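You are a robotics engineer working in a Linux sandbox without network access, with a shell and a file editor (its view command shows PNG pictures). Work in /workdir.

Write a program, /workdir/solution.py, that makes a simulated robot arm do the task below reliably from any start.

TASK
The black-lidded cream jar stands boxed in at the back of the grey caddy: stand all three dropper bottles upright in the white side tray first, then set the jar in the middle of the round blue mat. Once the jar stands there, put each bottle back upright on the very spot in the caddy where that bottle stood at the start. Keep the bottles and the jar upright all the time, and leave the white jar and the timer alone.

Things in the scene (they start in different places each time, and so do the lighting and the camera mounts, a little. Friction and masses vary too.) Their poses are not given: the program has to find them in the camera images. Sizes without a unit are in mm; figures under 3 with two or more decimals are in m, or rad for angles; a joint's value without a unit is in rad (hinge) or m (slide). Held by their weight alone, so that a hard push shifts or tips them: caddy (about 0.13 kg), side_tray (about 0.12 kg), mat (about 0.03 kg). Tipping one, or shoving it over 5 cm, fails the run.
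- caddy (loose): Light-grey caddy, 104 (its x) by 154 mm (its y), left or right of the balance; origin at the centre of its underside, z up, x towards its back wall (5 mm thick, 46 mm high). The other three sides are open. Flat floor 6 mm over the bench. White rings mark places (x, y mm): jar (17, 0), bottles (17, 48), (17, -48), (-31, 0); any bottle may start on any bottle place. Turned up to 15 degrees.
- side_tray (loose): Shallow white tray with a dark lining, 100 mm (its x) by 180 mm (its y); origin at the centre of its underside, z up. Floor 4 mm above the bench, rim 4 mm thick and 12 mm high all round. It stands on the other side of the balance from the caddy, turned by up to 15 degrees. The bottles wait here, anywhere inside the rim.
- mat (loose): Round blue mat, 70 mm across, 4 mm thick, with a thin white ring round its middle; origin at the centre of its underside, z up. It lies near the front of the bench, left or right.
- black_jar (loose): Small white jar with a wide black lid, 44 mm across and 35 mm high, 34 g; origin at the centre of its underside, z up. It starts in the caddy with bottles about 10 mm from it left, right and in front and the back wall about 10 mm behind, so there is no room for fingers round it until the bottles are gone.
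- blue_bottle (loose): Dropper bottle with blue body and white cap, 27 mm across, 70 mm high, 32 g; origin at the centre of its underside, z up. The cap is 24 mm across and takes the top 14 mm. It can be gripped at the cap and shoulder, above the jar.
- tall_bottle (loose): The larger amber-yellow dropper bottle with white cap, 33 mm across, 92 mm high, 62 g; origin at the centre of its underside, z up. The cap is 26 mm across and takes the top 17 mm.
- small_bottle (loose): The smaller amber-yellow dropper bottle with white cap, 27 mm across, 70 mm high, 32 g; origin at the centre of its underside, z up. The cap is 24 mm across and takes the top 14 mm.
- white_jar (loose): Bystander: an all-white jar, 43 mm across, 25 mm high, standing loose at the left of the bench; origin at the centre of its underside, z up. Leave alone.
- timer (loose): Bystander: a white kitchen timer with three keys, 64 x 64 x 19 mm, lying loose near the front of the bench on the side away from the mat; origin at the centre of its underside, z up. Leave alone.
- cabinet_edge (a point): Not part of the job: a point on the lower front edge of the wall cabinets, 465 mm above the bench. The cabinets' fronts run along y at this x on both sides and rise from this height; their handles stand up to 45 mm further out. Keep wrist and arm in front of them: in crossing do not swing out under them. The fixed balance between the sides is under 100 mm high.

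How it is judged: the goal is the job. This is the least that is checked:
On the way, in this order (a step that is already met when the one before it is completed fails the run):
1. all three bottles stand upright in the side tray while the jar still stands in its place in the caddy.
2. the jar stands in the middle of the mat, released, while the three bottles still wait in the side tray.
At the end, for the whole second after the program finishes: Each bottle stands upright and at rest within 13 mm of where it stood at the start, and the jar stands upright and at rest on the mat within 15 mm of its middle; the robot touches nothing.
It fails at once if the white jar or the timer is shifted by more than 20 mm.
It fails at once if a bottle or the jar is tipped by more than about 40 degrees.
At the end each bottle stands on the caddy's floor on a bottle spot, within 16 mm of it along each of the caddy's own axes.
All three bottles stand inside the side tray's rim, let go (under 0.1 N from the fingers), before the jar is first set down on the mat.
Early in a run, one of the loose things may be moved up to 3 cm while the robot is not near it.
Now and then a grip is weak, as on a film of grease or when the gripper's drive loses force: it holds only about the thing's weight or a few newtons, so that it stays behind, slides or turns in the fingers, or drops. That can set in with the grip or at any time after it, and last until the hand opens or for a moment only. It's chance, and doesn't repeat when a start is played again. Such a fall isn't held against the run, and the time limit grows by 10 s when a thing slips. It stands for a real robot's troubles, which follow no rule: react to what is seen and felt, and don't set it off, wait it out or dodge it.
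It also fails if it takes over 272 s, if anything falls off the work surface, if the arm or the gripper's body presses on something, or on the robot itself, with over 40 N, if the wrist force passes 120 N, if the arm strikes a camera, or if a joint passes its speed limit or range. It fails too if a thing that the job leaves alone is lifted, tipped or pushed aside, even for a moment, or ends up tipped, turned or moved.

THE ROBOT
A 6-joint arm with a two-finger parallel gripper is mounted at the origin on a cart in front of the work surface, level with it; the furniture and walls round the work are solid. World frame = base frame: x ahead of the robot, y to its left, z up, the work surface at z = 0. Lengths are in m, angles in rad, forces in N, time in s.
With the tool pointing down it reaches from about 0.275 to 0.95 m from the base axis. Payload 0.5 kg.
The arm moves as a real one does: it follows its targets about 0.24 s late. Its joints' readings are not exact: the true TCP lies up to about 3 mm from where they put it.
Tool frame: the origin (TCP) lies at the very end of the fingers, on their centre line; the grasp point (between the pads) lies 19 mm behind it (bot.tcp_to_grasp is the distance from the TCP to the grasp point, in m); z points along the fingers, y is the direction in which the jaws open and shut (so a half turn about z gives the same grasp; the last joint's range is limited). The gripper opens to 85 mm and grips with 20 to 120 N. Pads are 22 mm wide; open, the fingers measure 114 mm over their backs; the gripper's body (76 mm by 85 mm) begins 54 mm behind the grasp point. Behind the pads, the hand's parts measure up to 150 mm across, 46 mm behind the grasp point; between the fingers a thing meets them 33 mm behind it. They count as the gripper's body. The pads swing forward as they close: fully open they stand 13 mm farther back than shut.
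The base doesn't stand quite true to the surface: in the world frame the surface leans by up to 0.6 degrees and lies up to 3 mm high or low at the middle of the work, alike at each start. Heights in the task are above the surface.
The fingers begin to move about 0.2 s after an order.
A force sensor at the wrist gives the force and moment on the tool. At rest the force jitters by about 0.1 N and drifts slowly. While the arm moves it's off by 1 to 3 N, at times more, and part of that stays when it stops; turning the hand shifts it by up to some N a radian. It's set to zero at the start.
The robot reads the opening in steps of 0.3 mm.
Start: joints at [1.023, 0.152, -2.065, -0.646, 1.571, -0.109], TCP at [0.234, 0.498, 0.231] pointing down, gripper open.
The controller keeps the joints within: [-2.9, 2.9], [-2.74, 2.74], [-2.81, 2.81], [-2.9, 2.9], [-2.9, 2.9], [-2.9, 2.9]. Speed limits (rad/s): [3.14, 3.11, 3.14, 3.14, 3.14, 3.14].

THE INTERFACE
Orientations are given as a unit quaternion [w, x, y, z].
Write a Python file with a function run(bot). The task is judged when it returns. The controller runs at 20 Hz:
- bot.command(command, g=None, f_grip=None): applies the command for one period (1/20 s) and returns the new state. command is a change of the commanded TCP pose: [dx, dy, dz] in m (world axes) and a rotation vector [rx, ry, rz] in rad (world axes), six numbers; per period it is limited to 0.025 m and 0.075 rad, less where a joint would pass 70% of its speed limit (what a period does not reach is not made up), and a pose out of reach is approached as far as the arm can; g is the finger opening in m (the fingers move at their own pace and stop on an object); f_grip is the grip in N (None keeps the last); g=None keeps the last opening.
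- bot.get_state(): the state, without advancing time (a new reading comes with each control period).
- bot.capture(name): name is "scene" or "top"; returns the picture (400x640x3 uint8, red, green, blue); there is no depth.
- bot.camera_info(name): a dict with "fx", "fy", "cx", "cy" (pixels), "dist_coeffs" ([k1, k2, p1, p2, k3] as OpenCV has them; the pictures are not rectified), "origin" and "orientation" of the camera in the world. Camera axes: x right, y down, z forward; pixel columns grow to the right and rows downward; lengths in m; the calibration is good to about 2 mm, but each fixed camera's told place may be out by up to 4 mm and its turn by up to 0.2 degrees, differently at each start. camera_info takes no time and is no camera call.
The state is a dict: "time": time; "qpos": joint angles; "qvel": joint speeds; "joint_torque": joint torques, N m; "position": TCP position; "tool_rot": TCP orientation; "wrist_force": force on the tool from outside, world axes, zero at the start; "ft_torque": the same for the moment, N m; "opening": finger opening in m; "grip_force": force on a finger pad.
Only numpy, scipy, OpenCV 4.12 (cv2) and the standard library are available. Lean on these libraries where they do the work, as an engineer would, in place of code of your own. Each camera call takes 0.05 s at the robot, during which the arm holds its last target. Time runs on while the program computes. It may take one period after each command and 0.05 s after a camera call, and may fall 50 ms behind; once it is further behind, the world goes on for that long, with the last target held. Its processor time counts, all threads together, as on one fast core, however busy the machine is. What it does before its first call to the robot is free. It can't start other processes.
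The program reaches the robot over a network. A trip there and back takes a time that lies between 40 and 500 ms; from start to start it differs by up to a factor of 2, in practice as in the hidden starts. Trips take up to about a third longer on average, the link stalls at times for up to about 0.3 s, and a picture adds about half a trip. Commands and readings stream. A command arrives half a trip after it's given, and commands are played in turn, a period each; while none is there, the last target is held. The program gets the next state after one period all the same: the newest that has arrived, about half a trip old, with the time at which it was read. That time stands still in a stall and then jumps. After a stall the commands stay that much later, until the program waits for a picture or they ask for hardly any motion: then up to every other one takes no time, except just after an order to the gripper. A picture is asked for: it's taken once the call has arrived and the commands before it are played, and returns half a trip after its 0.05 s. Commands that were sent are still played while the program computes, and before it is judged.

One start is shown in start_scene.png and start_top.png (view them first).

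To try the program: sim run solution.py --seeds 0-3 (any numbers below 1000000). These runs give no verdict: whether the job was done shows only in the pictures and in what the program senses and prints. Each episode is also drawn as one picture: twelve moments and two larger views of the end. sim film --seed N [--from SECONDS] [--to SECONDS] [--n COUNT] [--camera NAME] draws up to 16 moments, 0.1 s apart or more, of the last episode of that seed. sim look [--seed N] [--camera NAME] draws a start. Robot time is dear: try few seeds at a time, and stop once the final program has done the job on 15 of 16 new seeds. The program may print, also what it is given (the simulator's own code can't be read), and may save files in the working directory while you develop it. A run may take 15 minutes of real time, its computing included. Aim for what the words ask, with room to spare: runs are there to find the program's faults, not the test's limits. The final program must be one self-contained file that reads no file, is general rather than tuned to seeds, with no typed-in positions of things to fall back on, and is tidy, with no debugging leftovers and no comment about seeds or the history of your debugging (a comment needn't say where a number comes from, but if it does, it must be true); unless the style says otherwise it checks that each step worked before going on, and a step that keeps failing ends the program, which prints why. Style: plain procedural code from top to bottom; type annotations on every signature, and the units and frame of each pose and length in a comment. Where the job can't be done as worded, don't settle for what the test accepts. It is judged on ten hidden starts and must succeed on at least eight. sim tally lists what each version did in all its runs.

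View /workdir/start_scene.png

View /workdir/start_top.png

```bash
cd /workdir; ls -la; sim --help; sim run --help; sim look --help; sim film --help; nproc; python3 -V
```

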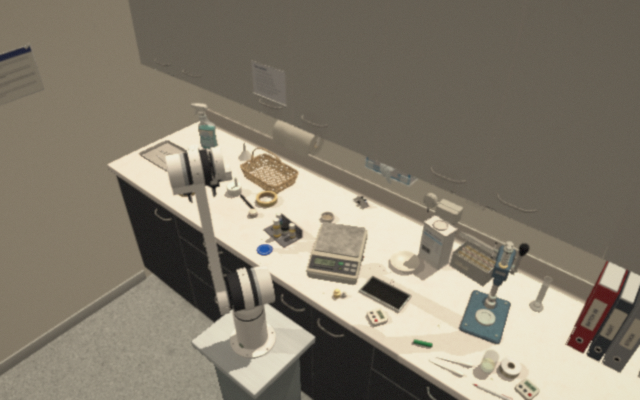

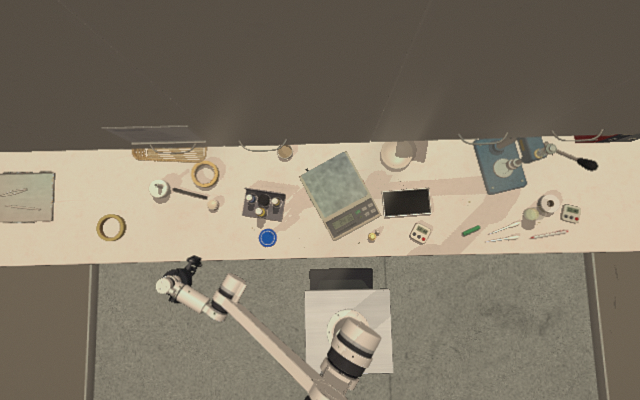

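```text
total 700
drwxr-xr-x  3 agent agent   4096 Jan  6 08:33 .
drwxr-xr-x 23 root  root    4096 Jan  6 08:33 ..
drwxr-xr-x  2 agent agent   4096 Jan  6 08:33 pics
-rw-r--r--  1 agent agent 352423 Jan  1  1970 start_scene.png
-rw-r--r--  1 agent agent 347619 Jan  1  1970 start_top.png
usage: sim [-h] {run,look,film,tally} ...

positional arguments:
  {run,look,film,tally}

options:
  -h, --help            show this help message and exit
usage: sim run [-h] [--seeds SEEDS] [--film] program

positional arguments:
  program

options:
  -h, --help     show this help message and exit
  --seeds SEEDS
  --film
usage: sim look [-h] [--seed SEED] [--camera CAMERA]

options:
  -h, --help       show this help message and exit
  --seed SEED
  --camera CAMERA
usage: sim film [-h] [--seed SEED] [--from START] [--to STOP] [--n N]
                [--camera CAMERA]

options:
  -h, --help       show this help message and exit
  --seed SEED
  --from START
  --to STOP
  --n N
  --camera CAMERA
4
Python 3.13.15
```

```bash
cd /workdir; mkdir -p data; cat > grab.py <<'E'
import numpy as np, cv2, pickle, time, os
def run(bot):
    d={'state':bot.get_state(),'t2g':bot.tcp_to_grasp}
    print(d, [a for a in dir(bot) if not a.startswith('_')])
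    for n in ('top','scene'):
        d[n+'_info']=bot.camera_info(n); print(d[n+'_info'])
        d[n]=[]
        for i in range(4):
            d[n].append(bot.capture(n)); print(bot.get_state()['time'])
    pickle.dump(d,open('data/g_%d.pkl'%time.time_ns(),'wb'))
E
sim run grab.py --seeds 0-3; ls -la data pics
```

```text
seed 0: ran (6.9 s)
  peaks (forces smoothed over 0.04 s; joint_speed as a share of its limit): {'wrist_N': 0.02, 'joint_speed': 0.0}
  printed:
    {'state': {'time': 0.0, 'qpos': array([ 1.02276963,  0.1521344 , -2.06582467, -0.64533919,  1.57079654,
           -0.1092702 ]), 'qvel': array([ 4.71997623e-04, -4.21750261e-04, -9.70449705e-04, -2.00226136e-04,
           -4.98929765e-04, -8.39140360e-05]), 'joint_torque': array([ 8.46152135e-02, -1.64280099e+01,  9.72966245e+00, -2.05388590e+00,
            2.10553575e-03,  7.94434027e-03]), 'position': array([0.23340136, 0.49746415, 0.23065751]), 'tool_rot': array([ 4.02027320e-04,  8.44041732e-01,  5.36276723e-01, -8.18356355e-04]), 'wrist_force': array([0., 0., 0.]), 'ft_torque': array([-6.61931944e-05, -9.31359392e-04,  5.63388982e-04]), 'grip_force': 0.0, 'opening': 0.085412}, 't2g': 0.0187} ['PlanningError', 'camera_info', 'capture', 'command', 'get_state', 'tcp_to_grasp']
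    {'fx': 415.3994196213269, 'fy': 415.3994196213269, 'cx': 318.3540437123705, 'cy': 193.41732557219032, 'dist_coeffs': array([0.02998481, 0.        , 0.        , 0.        , 0.        ]), 'origin': array([0.33185084, 0.10000724, 1.577409  ]), 'orientation': array([-0.03905501,  0.70746587, -0.70441171,  0.04208207])}
    0.5
    1.25
    1.8917
    2.6167
    {'fx': 476.5821470686217, 'fy': 476.5821470686217, 'cx': 325.060880321361, 'cy': 207.61446197113818, 'dist_coeffs': array([-0.11482893,  0.        ,  0.        ,  0.        ,  0.        ]), 'origin': array([-0.63952909, -0.84095554,  1.36389301]), 'orientation': array([-0.4020026 ,  0.80667281, -0.39267725,  0.18296848])}
    3.2333
    3.9917
    4.7667
    5.325
seed 1: ran (7.14 s)
  peaks (forces smoothed over 0.04 s; joint_speed as a share of its limit): {'wrist_N': 0.02, 'joint_speed': 0.0}
  printed:
    {'state': {'time': 0.0, 'qpos': array([ 1.02280229,  0.15216433, -2.06587021, -0.6453717 ,  1.57080577,
           -0.10918381]), 'qvel': array([-1.97998128e-04,  5.05500166e-05, -8.27551162e-04,  1.62685001e-04,
            1.36545927e-03,  7.61466740e-04]), 'joint_torque': array([  0.08889365, -16.45388158,   9.73942734,  -2.0509559 ,
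             0.02390751,   0.01842535]), 'position': array([0.23337566, 0.49746008, 0.23062428]), 'tool_rot': array([ 4.07412434e-04,  8.44056123e-01,  5.36254035e-01, -8.39648295e-04]), 'wrist_force': array([0., 0., 0.]), 'ft_torque': array([0.01079499, 0.00719624, 0.00406767]), 'grip_force': 0.0, 'opening': 0.085412}, 't2g': 0.0187} ['PlanningError', 'camera_info', 'capture', 'command', 'get_state', 'tcp_to_grasp']
    {'fx': 415.3994196213269, 'fy': 415.3994196213269, 'cx': 318.3540437123705, 'cy': 193.41732557219032, 'dist_coeffs': array([0.02998481, 0.        , 0.        , 0.        , 0.        ]), 'origin': array([0.33411383, 0.08855448, 1.57455226]), 'orientation': array([ 0.0284764 , -0.69964905,  0.71304976, -0.03521848])}
    0.5
    1.2917
    2.025
    2.7667
    {'fx': 476.5821470686217, 'fy': 476.5821470686217, 'cx': 325.060880321361, 'cy': 207.61446197113818, 'dist_coeffs': array([-0.11482893,  0.        ,  0.        ,  0.        ,  0.        ]), 'origin': array([-0.62424432, -0.82314339,  1.36850322]), 'orientation': array([-0.40092895,  0.8103419 , -0.38255252,  0.19040892])}
    3.4583
    4.175
    4.9083
    5.625
seed 2: ran (5.45 s)
  peaks (forces smoothed over 0.04 s; joint_speed as a share of its limit): {'wrist_N': 0.02, 'joint_speed': 0.0}
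  printed:
    {'state': {'time': 0.0, 'qpos': array([ 1.02284625,  0.15216545, -2.06584921, -0.64534224,  1.57077023,
           -0.10915761]), 'qvel': array([-0.00031882, -0.00055436,  0.00061592,  0.00055258,  0.000896  ,
           -0.00079633]), 'joint_torque': array([ 8.46860904e-02, -1.64712728e+01,  9.72889143e+00, -2.05427921e+00,
            3.89577022e-03, -1.41594337e-02]), 'position': array([0.23336201, 0.49746924, 0.23062924]), 'tool_rot': array([ 4.25498232e-04,  8.44051349e-01,  5.36261541e-01, -8.36093943e-04]), 'wrist_force': array([0., 0., 0.]), 'ft_torque': array([-0.00016572,  0.00156828,  0.00118263]), 'grip_force': 0.0, 'opening': 0.085412}, 't2g': 0.0187} ['PlanningError', 'camera_info', 'capture', 'command', 'get_state', 'tcp_to_grasp']
    {'fx': 415.3994196213269, 'fy': 415.3994196213269, 'cx': 318.3540437123705, 'cy': 193.41732557219032, 'dist_coeffs': array([0.02998481, 0.        , 0.        , 0.        , 0.        ]), 'origin': array([0.3185103 , 0.082053  , 1.60113174]), 'orientation': array([ 0.03955795, -0.69566287,  0.71624339, -0.03851955])}
    0.3333
    0.8333
    1.3417
    1.925
    {'fx': 476.5821470686217, 'fy': 476.5821470686217, 'cx': 325.060880321361, 'cy': 207.61446197113818, 'dist_coeffs': array([-0.11482893,  0.        ,  0.        ,  0.        ,  0.        ]), 'origin': array([-0.64360167, -0.84284051,  1.37445428]), 'orientation': array([-0.39774683,  0.81302526, -0.37993817,  0.19087788])}
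    2.4417
    2.9917
    3.5
    4.0083
seed 3: ran (6.7 s)
  peaks (forces smoothed over 0.04 s; joint_speed as a share of its limit): {'wrist_N': 0.02, 'joint_speed': 0.0}
  printed:
    {'state': {'time': 0.0, 'qpos': array([ 1.02281457,  0.15215957, -2.06588183, -0.64534595,  1.57084972,
           -0.10920102]), 'qvel': array([-0.00047838,  0.00036384,  0.00010583,  0.00074544,  0.00011753,
           -0.0005688 ]), 'joint_torque': array([ 6.81730567e-02, -1.65004918e+01,  9.72444661e+00, -2.03214452e+00,
            1.32059655e-02, -2.77686144e-03]), 'position': array([0.23335597, 0.49745868, 0.23061736]), 'tool_rot': array([ 3.94877339e-04,  8.44048213e-01,  5.36266456e-01, -8.63975636e-04]), 'wrist_force': array([0., 0., 0.]), 'ft_torque': array([-0.00849829,  0.00133107,  0.00647846]), 'grip_force': 0.0, 'opening': 0.085412}, 't2g': 0.0187} ['PlanningError', 'camera_info', 'capture', 'command', 'get_state', 'tcp_to_grasp']
    {'fx': 415.3994196213269, 'fy': 415.3994196213269, 'cx': 318.3540437123705, 'cy': 193.41732557219032, 'dist_coeffs': array([0.02998481, 0.        , 0.        , 0.        , 0.        ]), 'origin': array([0.33401457, 0.08149079, 1.59654309]), 'orientation': array([ 0.03515907, -0.7017819 ,  0.71071727, -0.03386682])}
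    0.4833
    1.1333
    1.725
    2.475
    {'fx': 476.5821470686217, 'fy': 476.5821470686217, 'cx': 325.060880321361, 'cy': 207.61446197113818, 'dist_coeffs': array([-0.11482893,  0.        ,  0.        ,  0.        ,  0.        ]), 'origin': array([-0.6347184 , -0.83160573,  1.37858621]), 'orientation': array([-0.39814416,  0.81852565, -0.36585707,  0.19402471])}
    3.0917
    3.775
    4.4667
    5.125
4 run
data:
total 24024
drwxr-xr-x 2 agent agent    4096 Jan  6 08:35 .
drwxr-xr-x 4 agent agent    4096 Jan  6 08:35 ..
-rw-r--r-- 1 agent agent 6145730 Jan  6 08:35 g_1799224532822354266.pkl
-rw-r--r-- 1 agent agent 6145730 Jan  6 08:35 g_1799224533185347355.pkl
-rw-r--r-- 1 agent agent 6145730 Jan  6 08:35 g_1799224533429473090.pkl
-rw-r--r-- 1 agent agent 6145730 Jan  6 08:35 g_1799224533720937673.pkl

pics:
total 8
drwxr-xr-x 2 agent agent 4096 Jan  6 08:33 .
drwxr-xr-x 4 agent agent 4096 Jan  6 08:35 ..
```

```bash
cd /workdir; cat > v1.py <<'E'
import numpy as np, cv2, pickle, glob
from scipy.spatial.transform import Rotation as R
def proj(info,P):
    Rm=R.from_quat(info['orientation'],scalar_first=True).as_matrix()
    c=(np.asarray(P,float)-info['origin'])@Rm
    x=c[...,:2]/c[...,2:]; r2=(x**2).sum(-1,keepdims=True)
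    x=x*(1+info['dist_coeffs'][0]*r2)
    return x*[info['fx'],info['fy']]+[info['cx'],info['cy']]
if __name__=='__main__':
  T=[];S=[]
  for f in sorted(glob.glob('data/g_*.pkl')):
    d=pickle.load(open(f,'rb'))
    t=d['top'][0]; T.append(cv2.resize(t[160:270,190:460,::-1],None,fx=5,fy=5,interpolation=cv2.INTER_CUBIC))
    t=d['scene'][0]; S.append(cv2.resize(t[200:340,220:440,::-1],None,fx=4,fy=4,interpolation=cv2.INTER_CUBIC))
    a=np.array(d['top'],float); print(a.std(0,ddof=1).mean(), a.mean((1,2,3)))
  cv2.imwrite('t.png',np.vstack(T)); cv2.imwrite('s.png',np.vstack([np.hstack(S[:2]),np.hstack(S[2:])]))
E
python3 v1.py
```

View /workdir/t.png

View /workdir/s.png

```text
0.9400691879982723 [120.42821094 120.42628776 120.42788672 120.42758854]
0.9394432135595316 [119.08598437 119.08391276 119.08438672 119.0855013 ]
0.9269549710521541 [121.3149987  121.31904036 121.31764974 121.31621875]
0.9573659031325464 [115.34991016 115.34767448 115.3500625  115.35095833]
```

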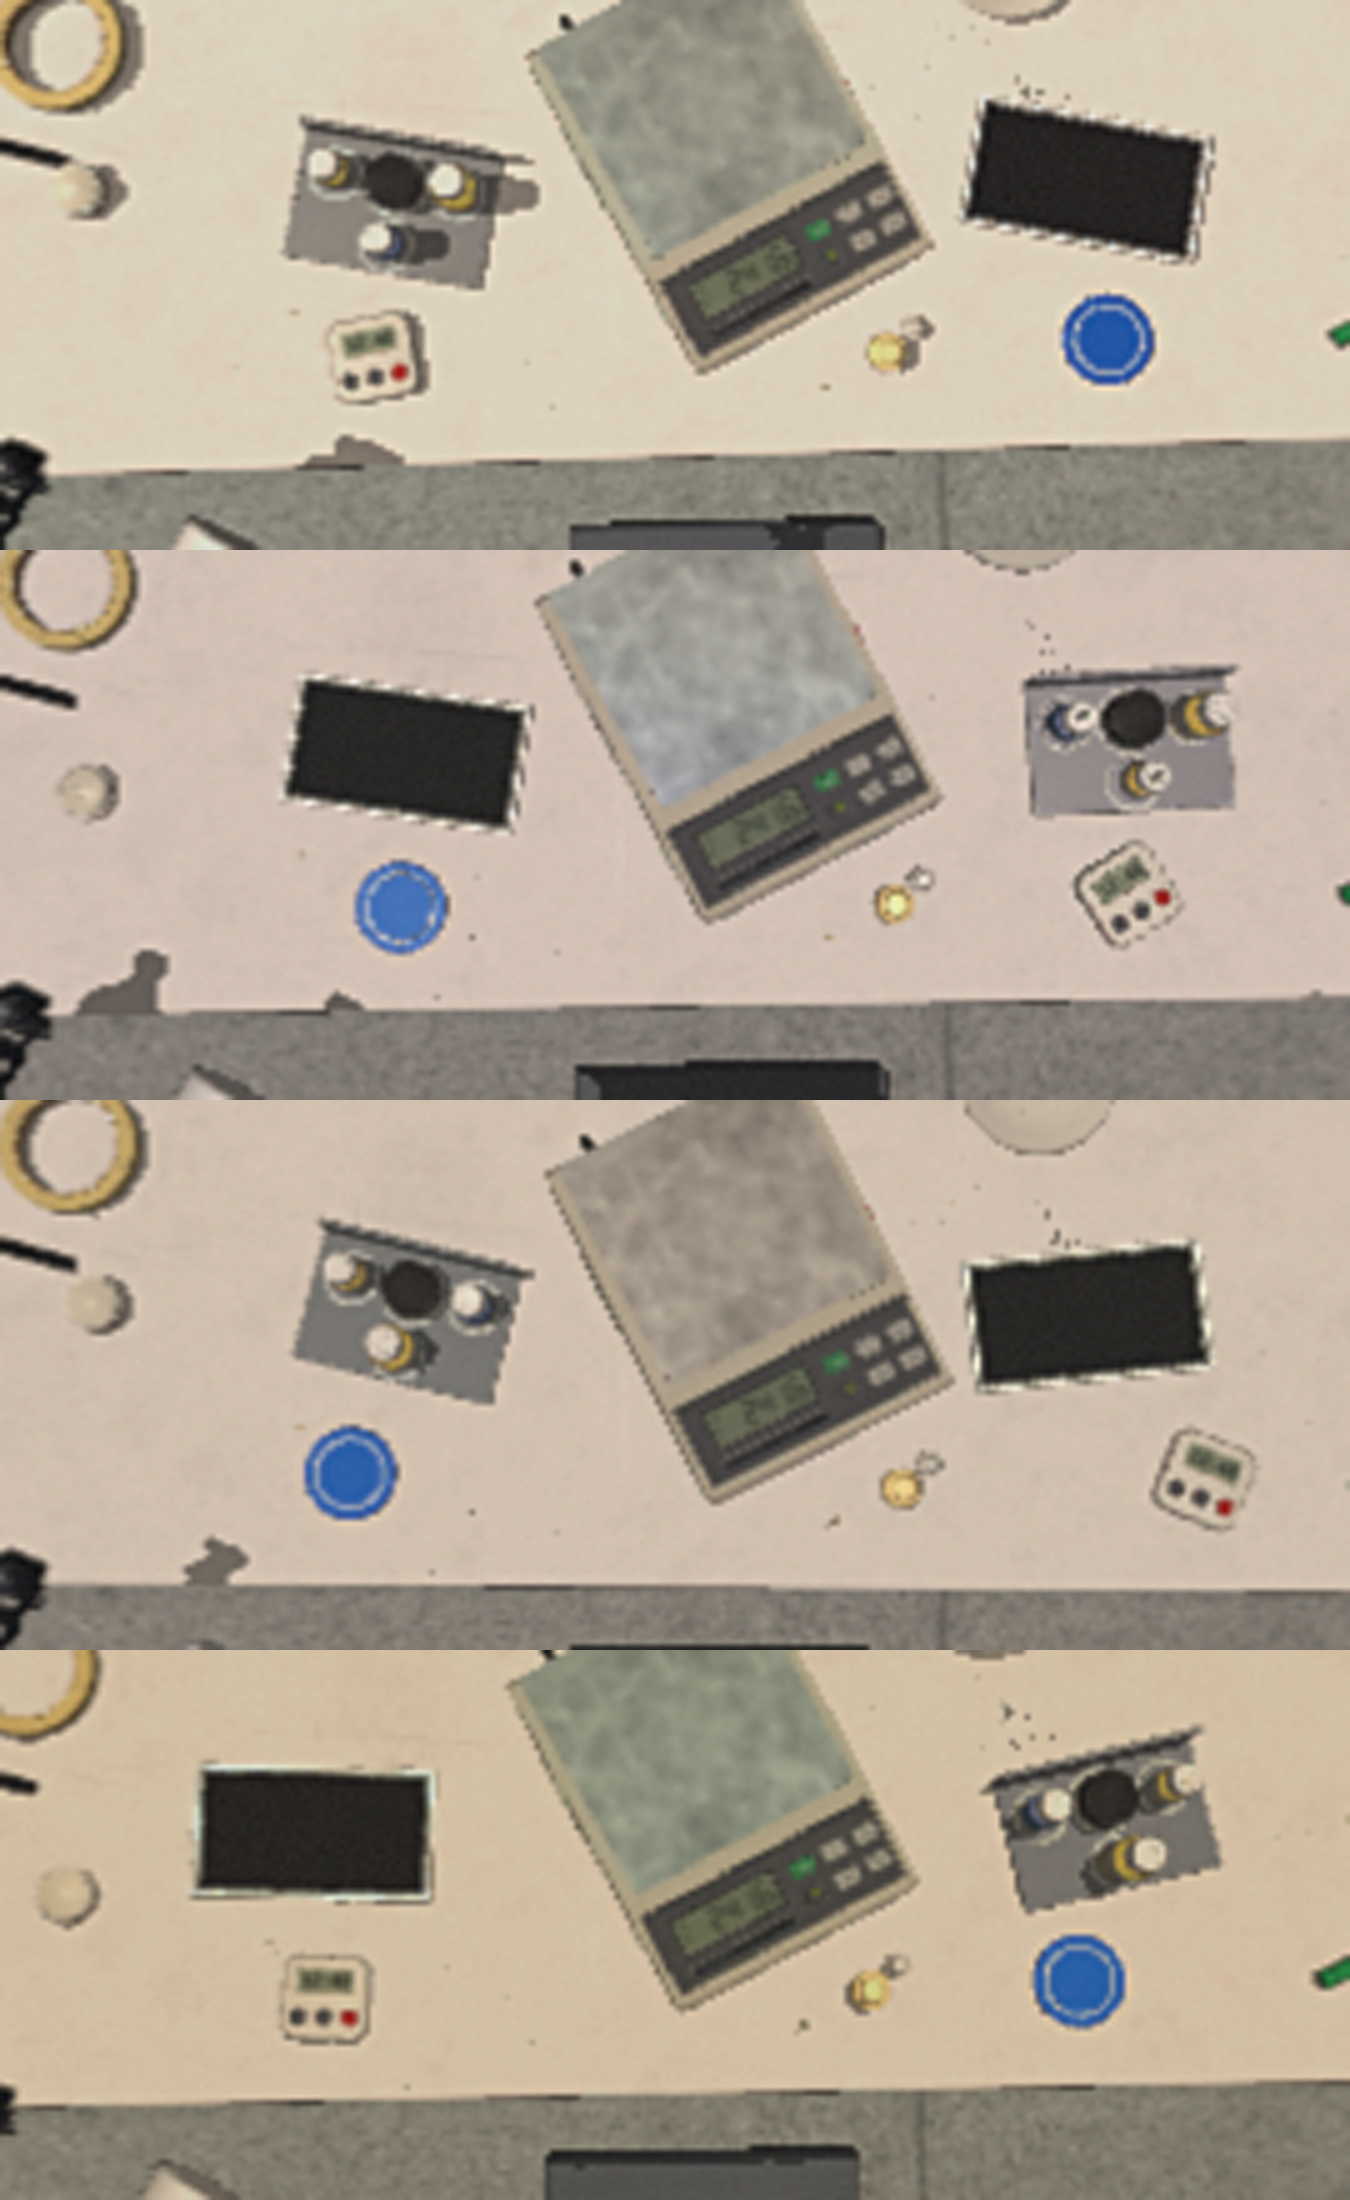

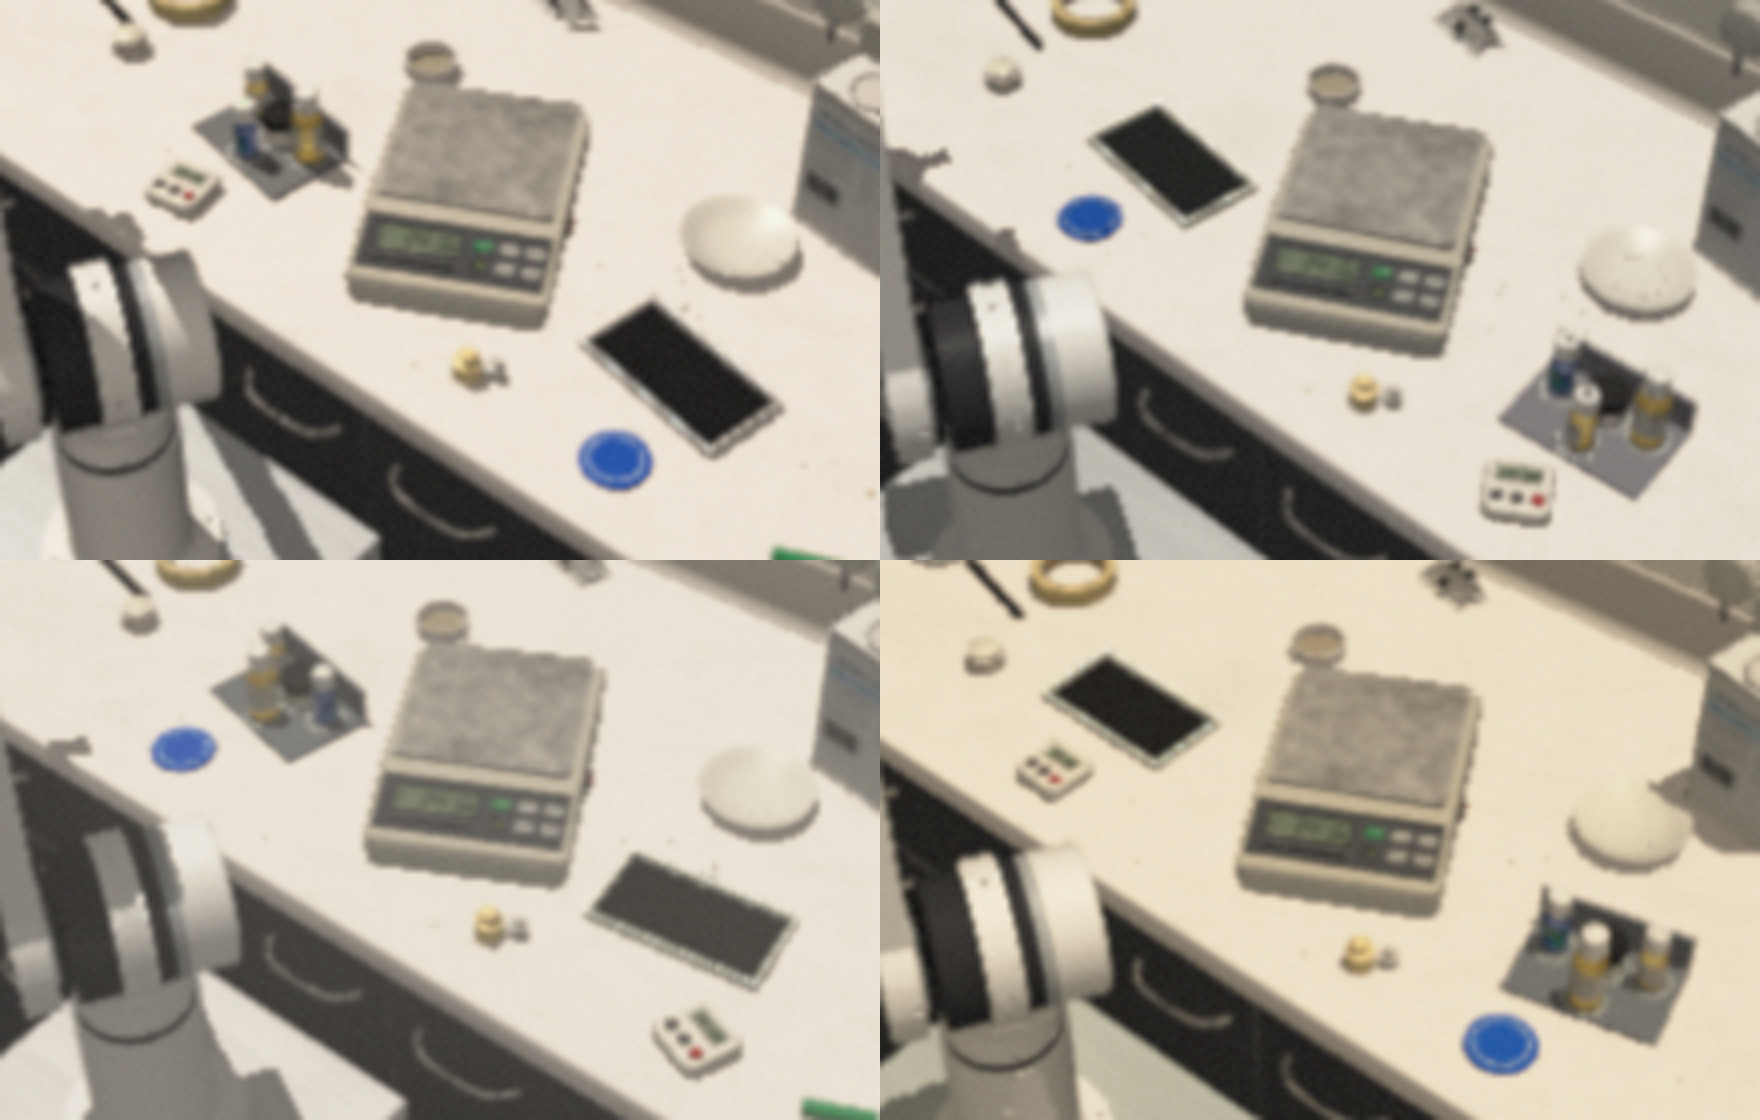

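```bash
cd /workdir; cat > grab.py <<'E'
import numpy as np, cv2, pickle, time, os
def run(bot):
    d={}
    for n in ('top','scene'):
        d[n+'_info']=bot.camera_info(n)
        d[n]=[bot.capture(n)]
    print(d['top_info']['origin'])
    pickle.dump(d,open('data/g_%d.pkl'%time.time_ns(),'wb'))
E
sim run grab.py --seeds 4-19 | grep -v -e peaks -e printed | paste - -
cat > v2.py <<'E'
from v1 import *
def ortho(img,info,z=0,res=0.001,x=(0.22,0.66),y=(-0.5,0.55)):
    X,Y=np.meshgrid(np.arange(x[1],x[0],-res),np.arange(y[1],y[0],-res),indexing='ij')
    uv=proj(info,np.stack([X,Y,X*0+z],-1)).astype('f4')
    return cv2.remap(img,uv[...,0],uv[...,1],cv2.INTER_CUBIC)
if __name__=='__main__':
  O=[];ref={};S={'top':[],'scene':[]}
  for f in sorted(glob.glob('data/g_*.pkl')):
    d=pickle.load(open(f,'rb'))
    O.append(ortho(d['top'][0],d['top_info'],res=0.0016)[...,::-1])
    for n in S:
        o=cv2.cvtColor(ortho(d[n][0],d[n+'_info'],z=0.04,x=(0.33,0.5),y=(-0.12,0.13)),cv2.COLOR_RGB2GRAY).astype('f4')
        ref.setdefault(n,o)
        _,w=cv2.findTransformECC(ref[n],o,np.eye(2,3,dtype='f4'),cv2.MOTION_TRANSLATION,(3,100,1e-6),None,9)
        S[n].append(-w[::-1,2])
  for n in S: S[n]=np.array(S[n])-np.mean(S[n],0)
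  print(np.hstack([S['top'],S['scene']]).round(1))
  cv2.imwrite('t.png',np.vstack([np.hstack(O[i:i+3]) for i in range(2,20,3)]))
E
python3 v2.py
```

View /workdir/t.png

```text
seed 4: ran (2.43 s)	    [0.33590534 0.08704526 1.5720361 ]
seed 5: ran (2.69 s)	    [0.30956133 0.08766568 1.60133457]
seed 6: ran (2.28 s)	    [0.31822801 0.06844155 1.60089   ]
seed 7: ran (2.35 s)	    [0.33595408 0.09852756 1.57073903]
seed 8: ran (2.78 s)	    [0.30852365 0.09504787 1.59120413]
seed 9: ran (2.61 s)	    [0.30591502 0.08174939 1.59730632]
seed 10: ran (2.27 s)	    [0.32200729 0.08514317 1.60446333]
seed 11: ran (2.32 s)	    [0.31170671 0.0861538  1.57156736]
seed 12: ran (2.43 s)	    [0.31519342 0.07968235 1.60387578]
seed 13: ran (2.18 s)	    [0.33344967 0.07287372 1.57951551]
seed 14: ran (2.43 s)	    [0.30973816 0.08159769 1.57140587]
seed 15: ran (2.28 s)	    [0.31211543 0.07224991 1.57017794]
seed 16: ran (2.43 s)	    [0.30847897 0.08278404 1.60217491]
seed 17: ran (2.24 s)	    [0.33152554 0.09485804 1.56960105]
seed 18: ran (2.21 s)	    [0.30353246 0.0758791  1.59827292]
seed 19: ran (2.25 s)	    [0.31359254 0.07733532 1.60065164]
16 run	
[[ 3.8 -0.2 -0.5  5.5]
 [-0.3 -5.2 -0.1 -2.6]
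 [ 2.3 -1.  -1.  -0.4]
 [-2.7  4.   2.   1.1]
 [ 1.7 -3.   3.1  1.7]
 [-0.9 -0.8 -0.8 -1.1]
 [-5.2  0.  -6.1 -0.2]
 [ 2.5 -0.7 -2.7 -2.3]
 [-5.8 -2.4 -8.2 -3.7]
 [ 0.4  1.4  5.2  3.2]
 [ 5.9  0.4  1.7  5. ]
 [-1.  -1.9  6.4 -1. ]
 [ 0.4  1.8  0.9 -4.7]
 [-1.4  3.2  1.5  5.4]
 [ 2.1 -0.9  1.1 -0.7]
 [-1.   1.9  2.6 -2.3]
 [ 1.5  4.   2.4 -3.8]
 [-1.3 -5.1  3.7  1.6]
 [-3.6  0.2 -1.5  2.2]
 [ 2.4  4.5 -9.8 -2.9]]
```

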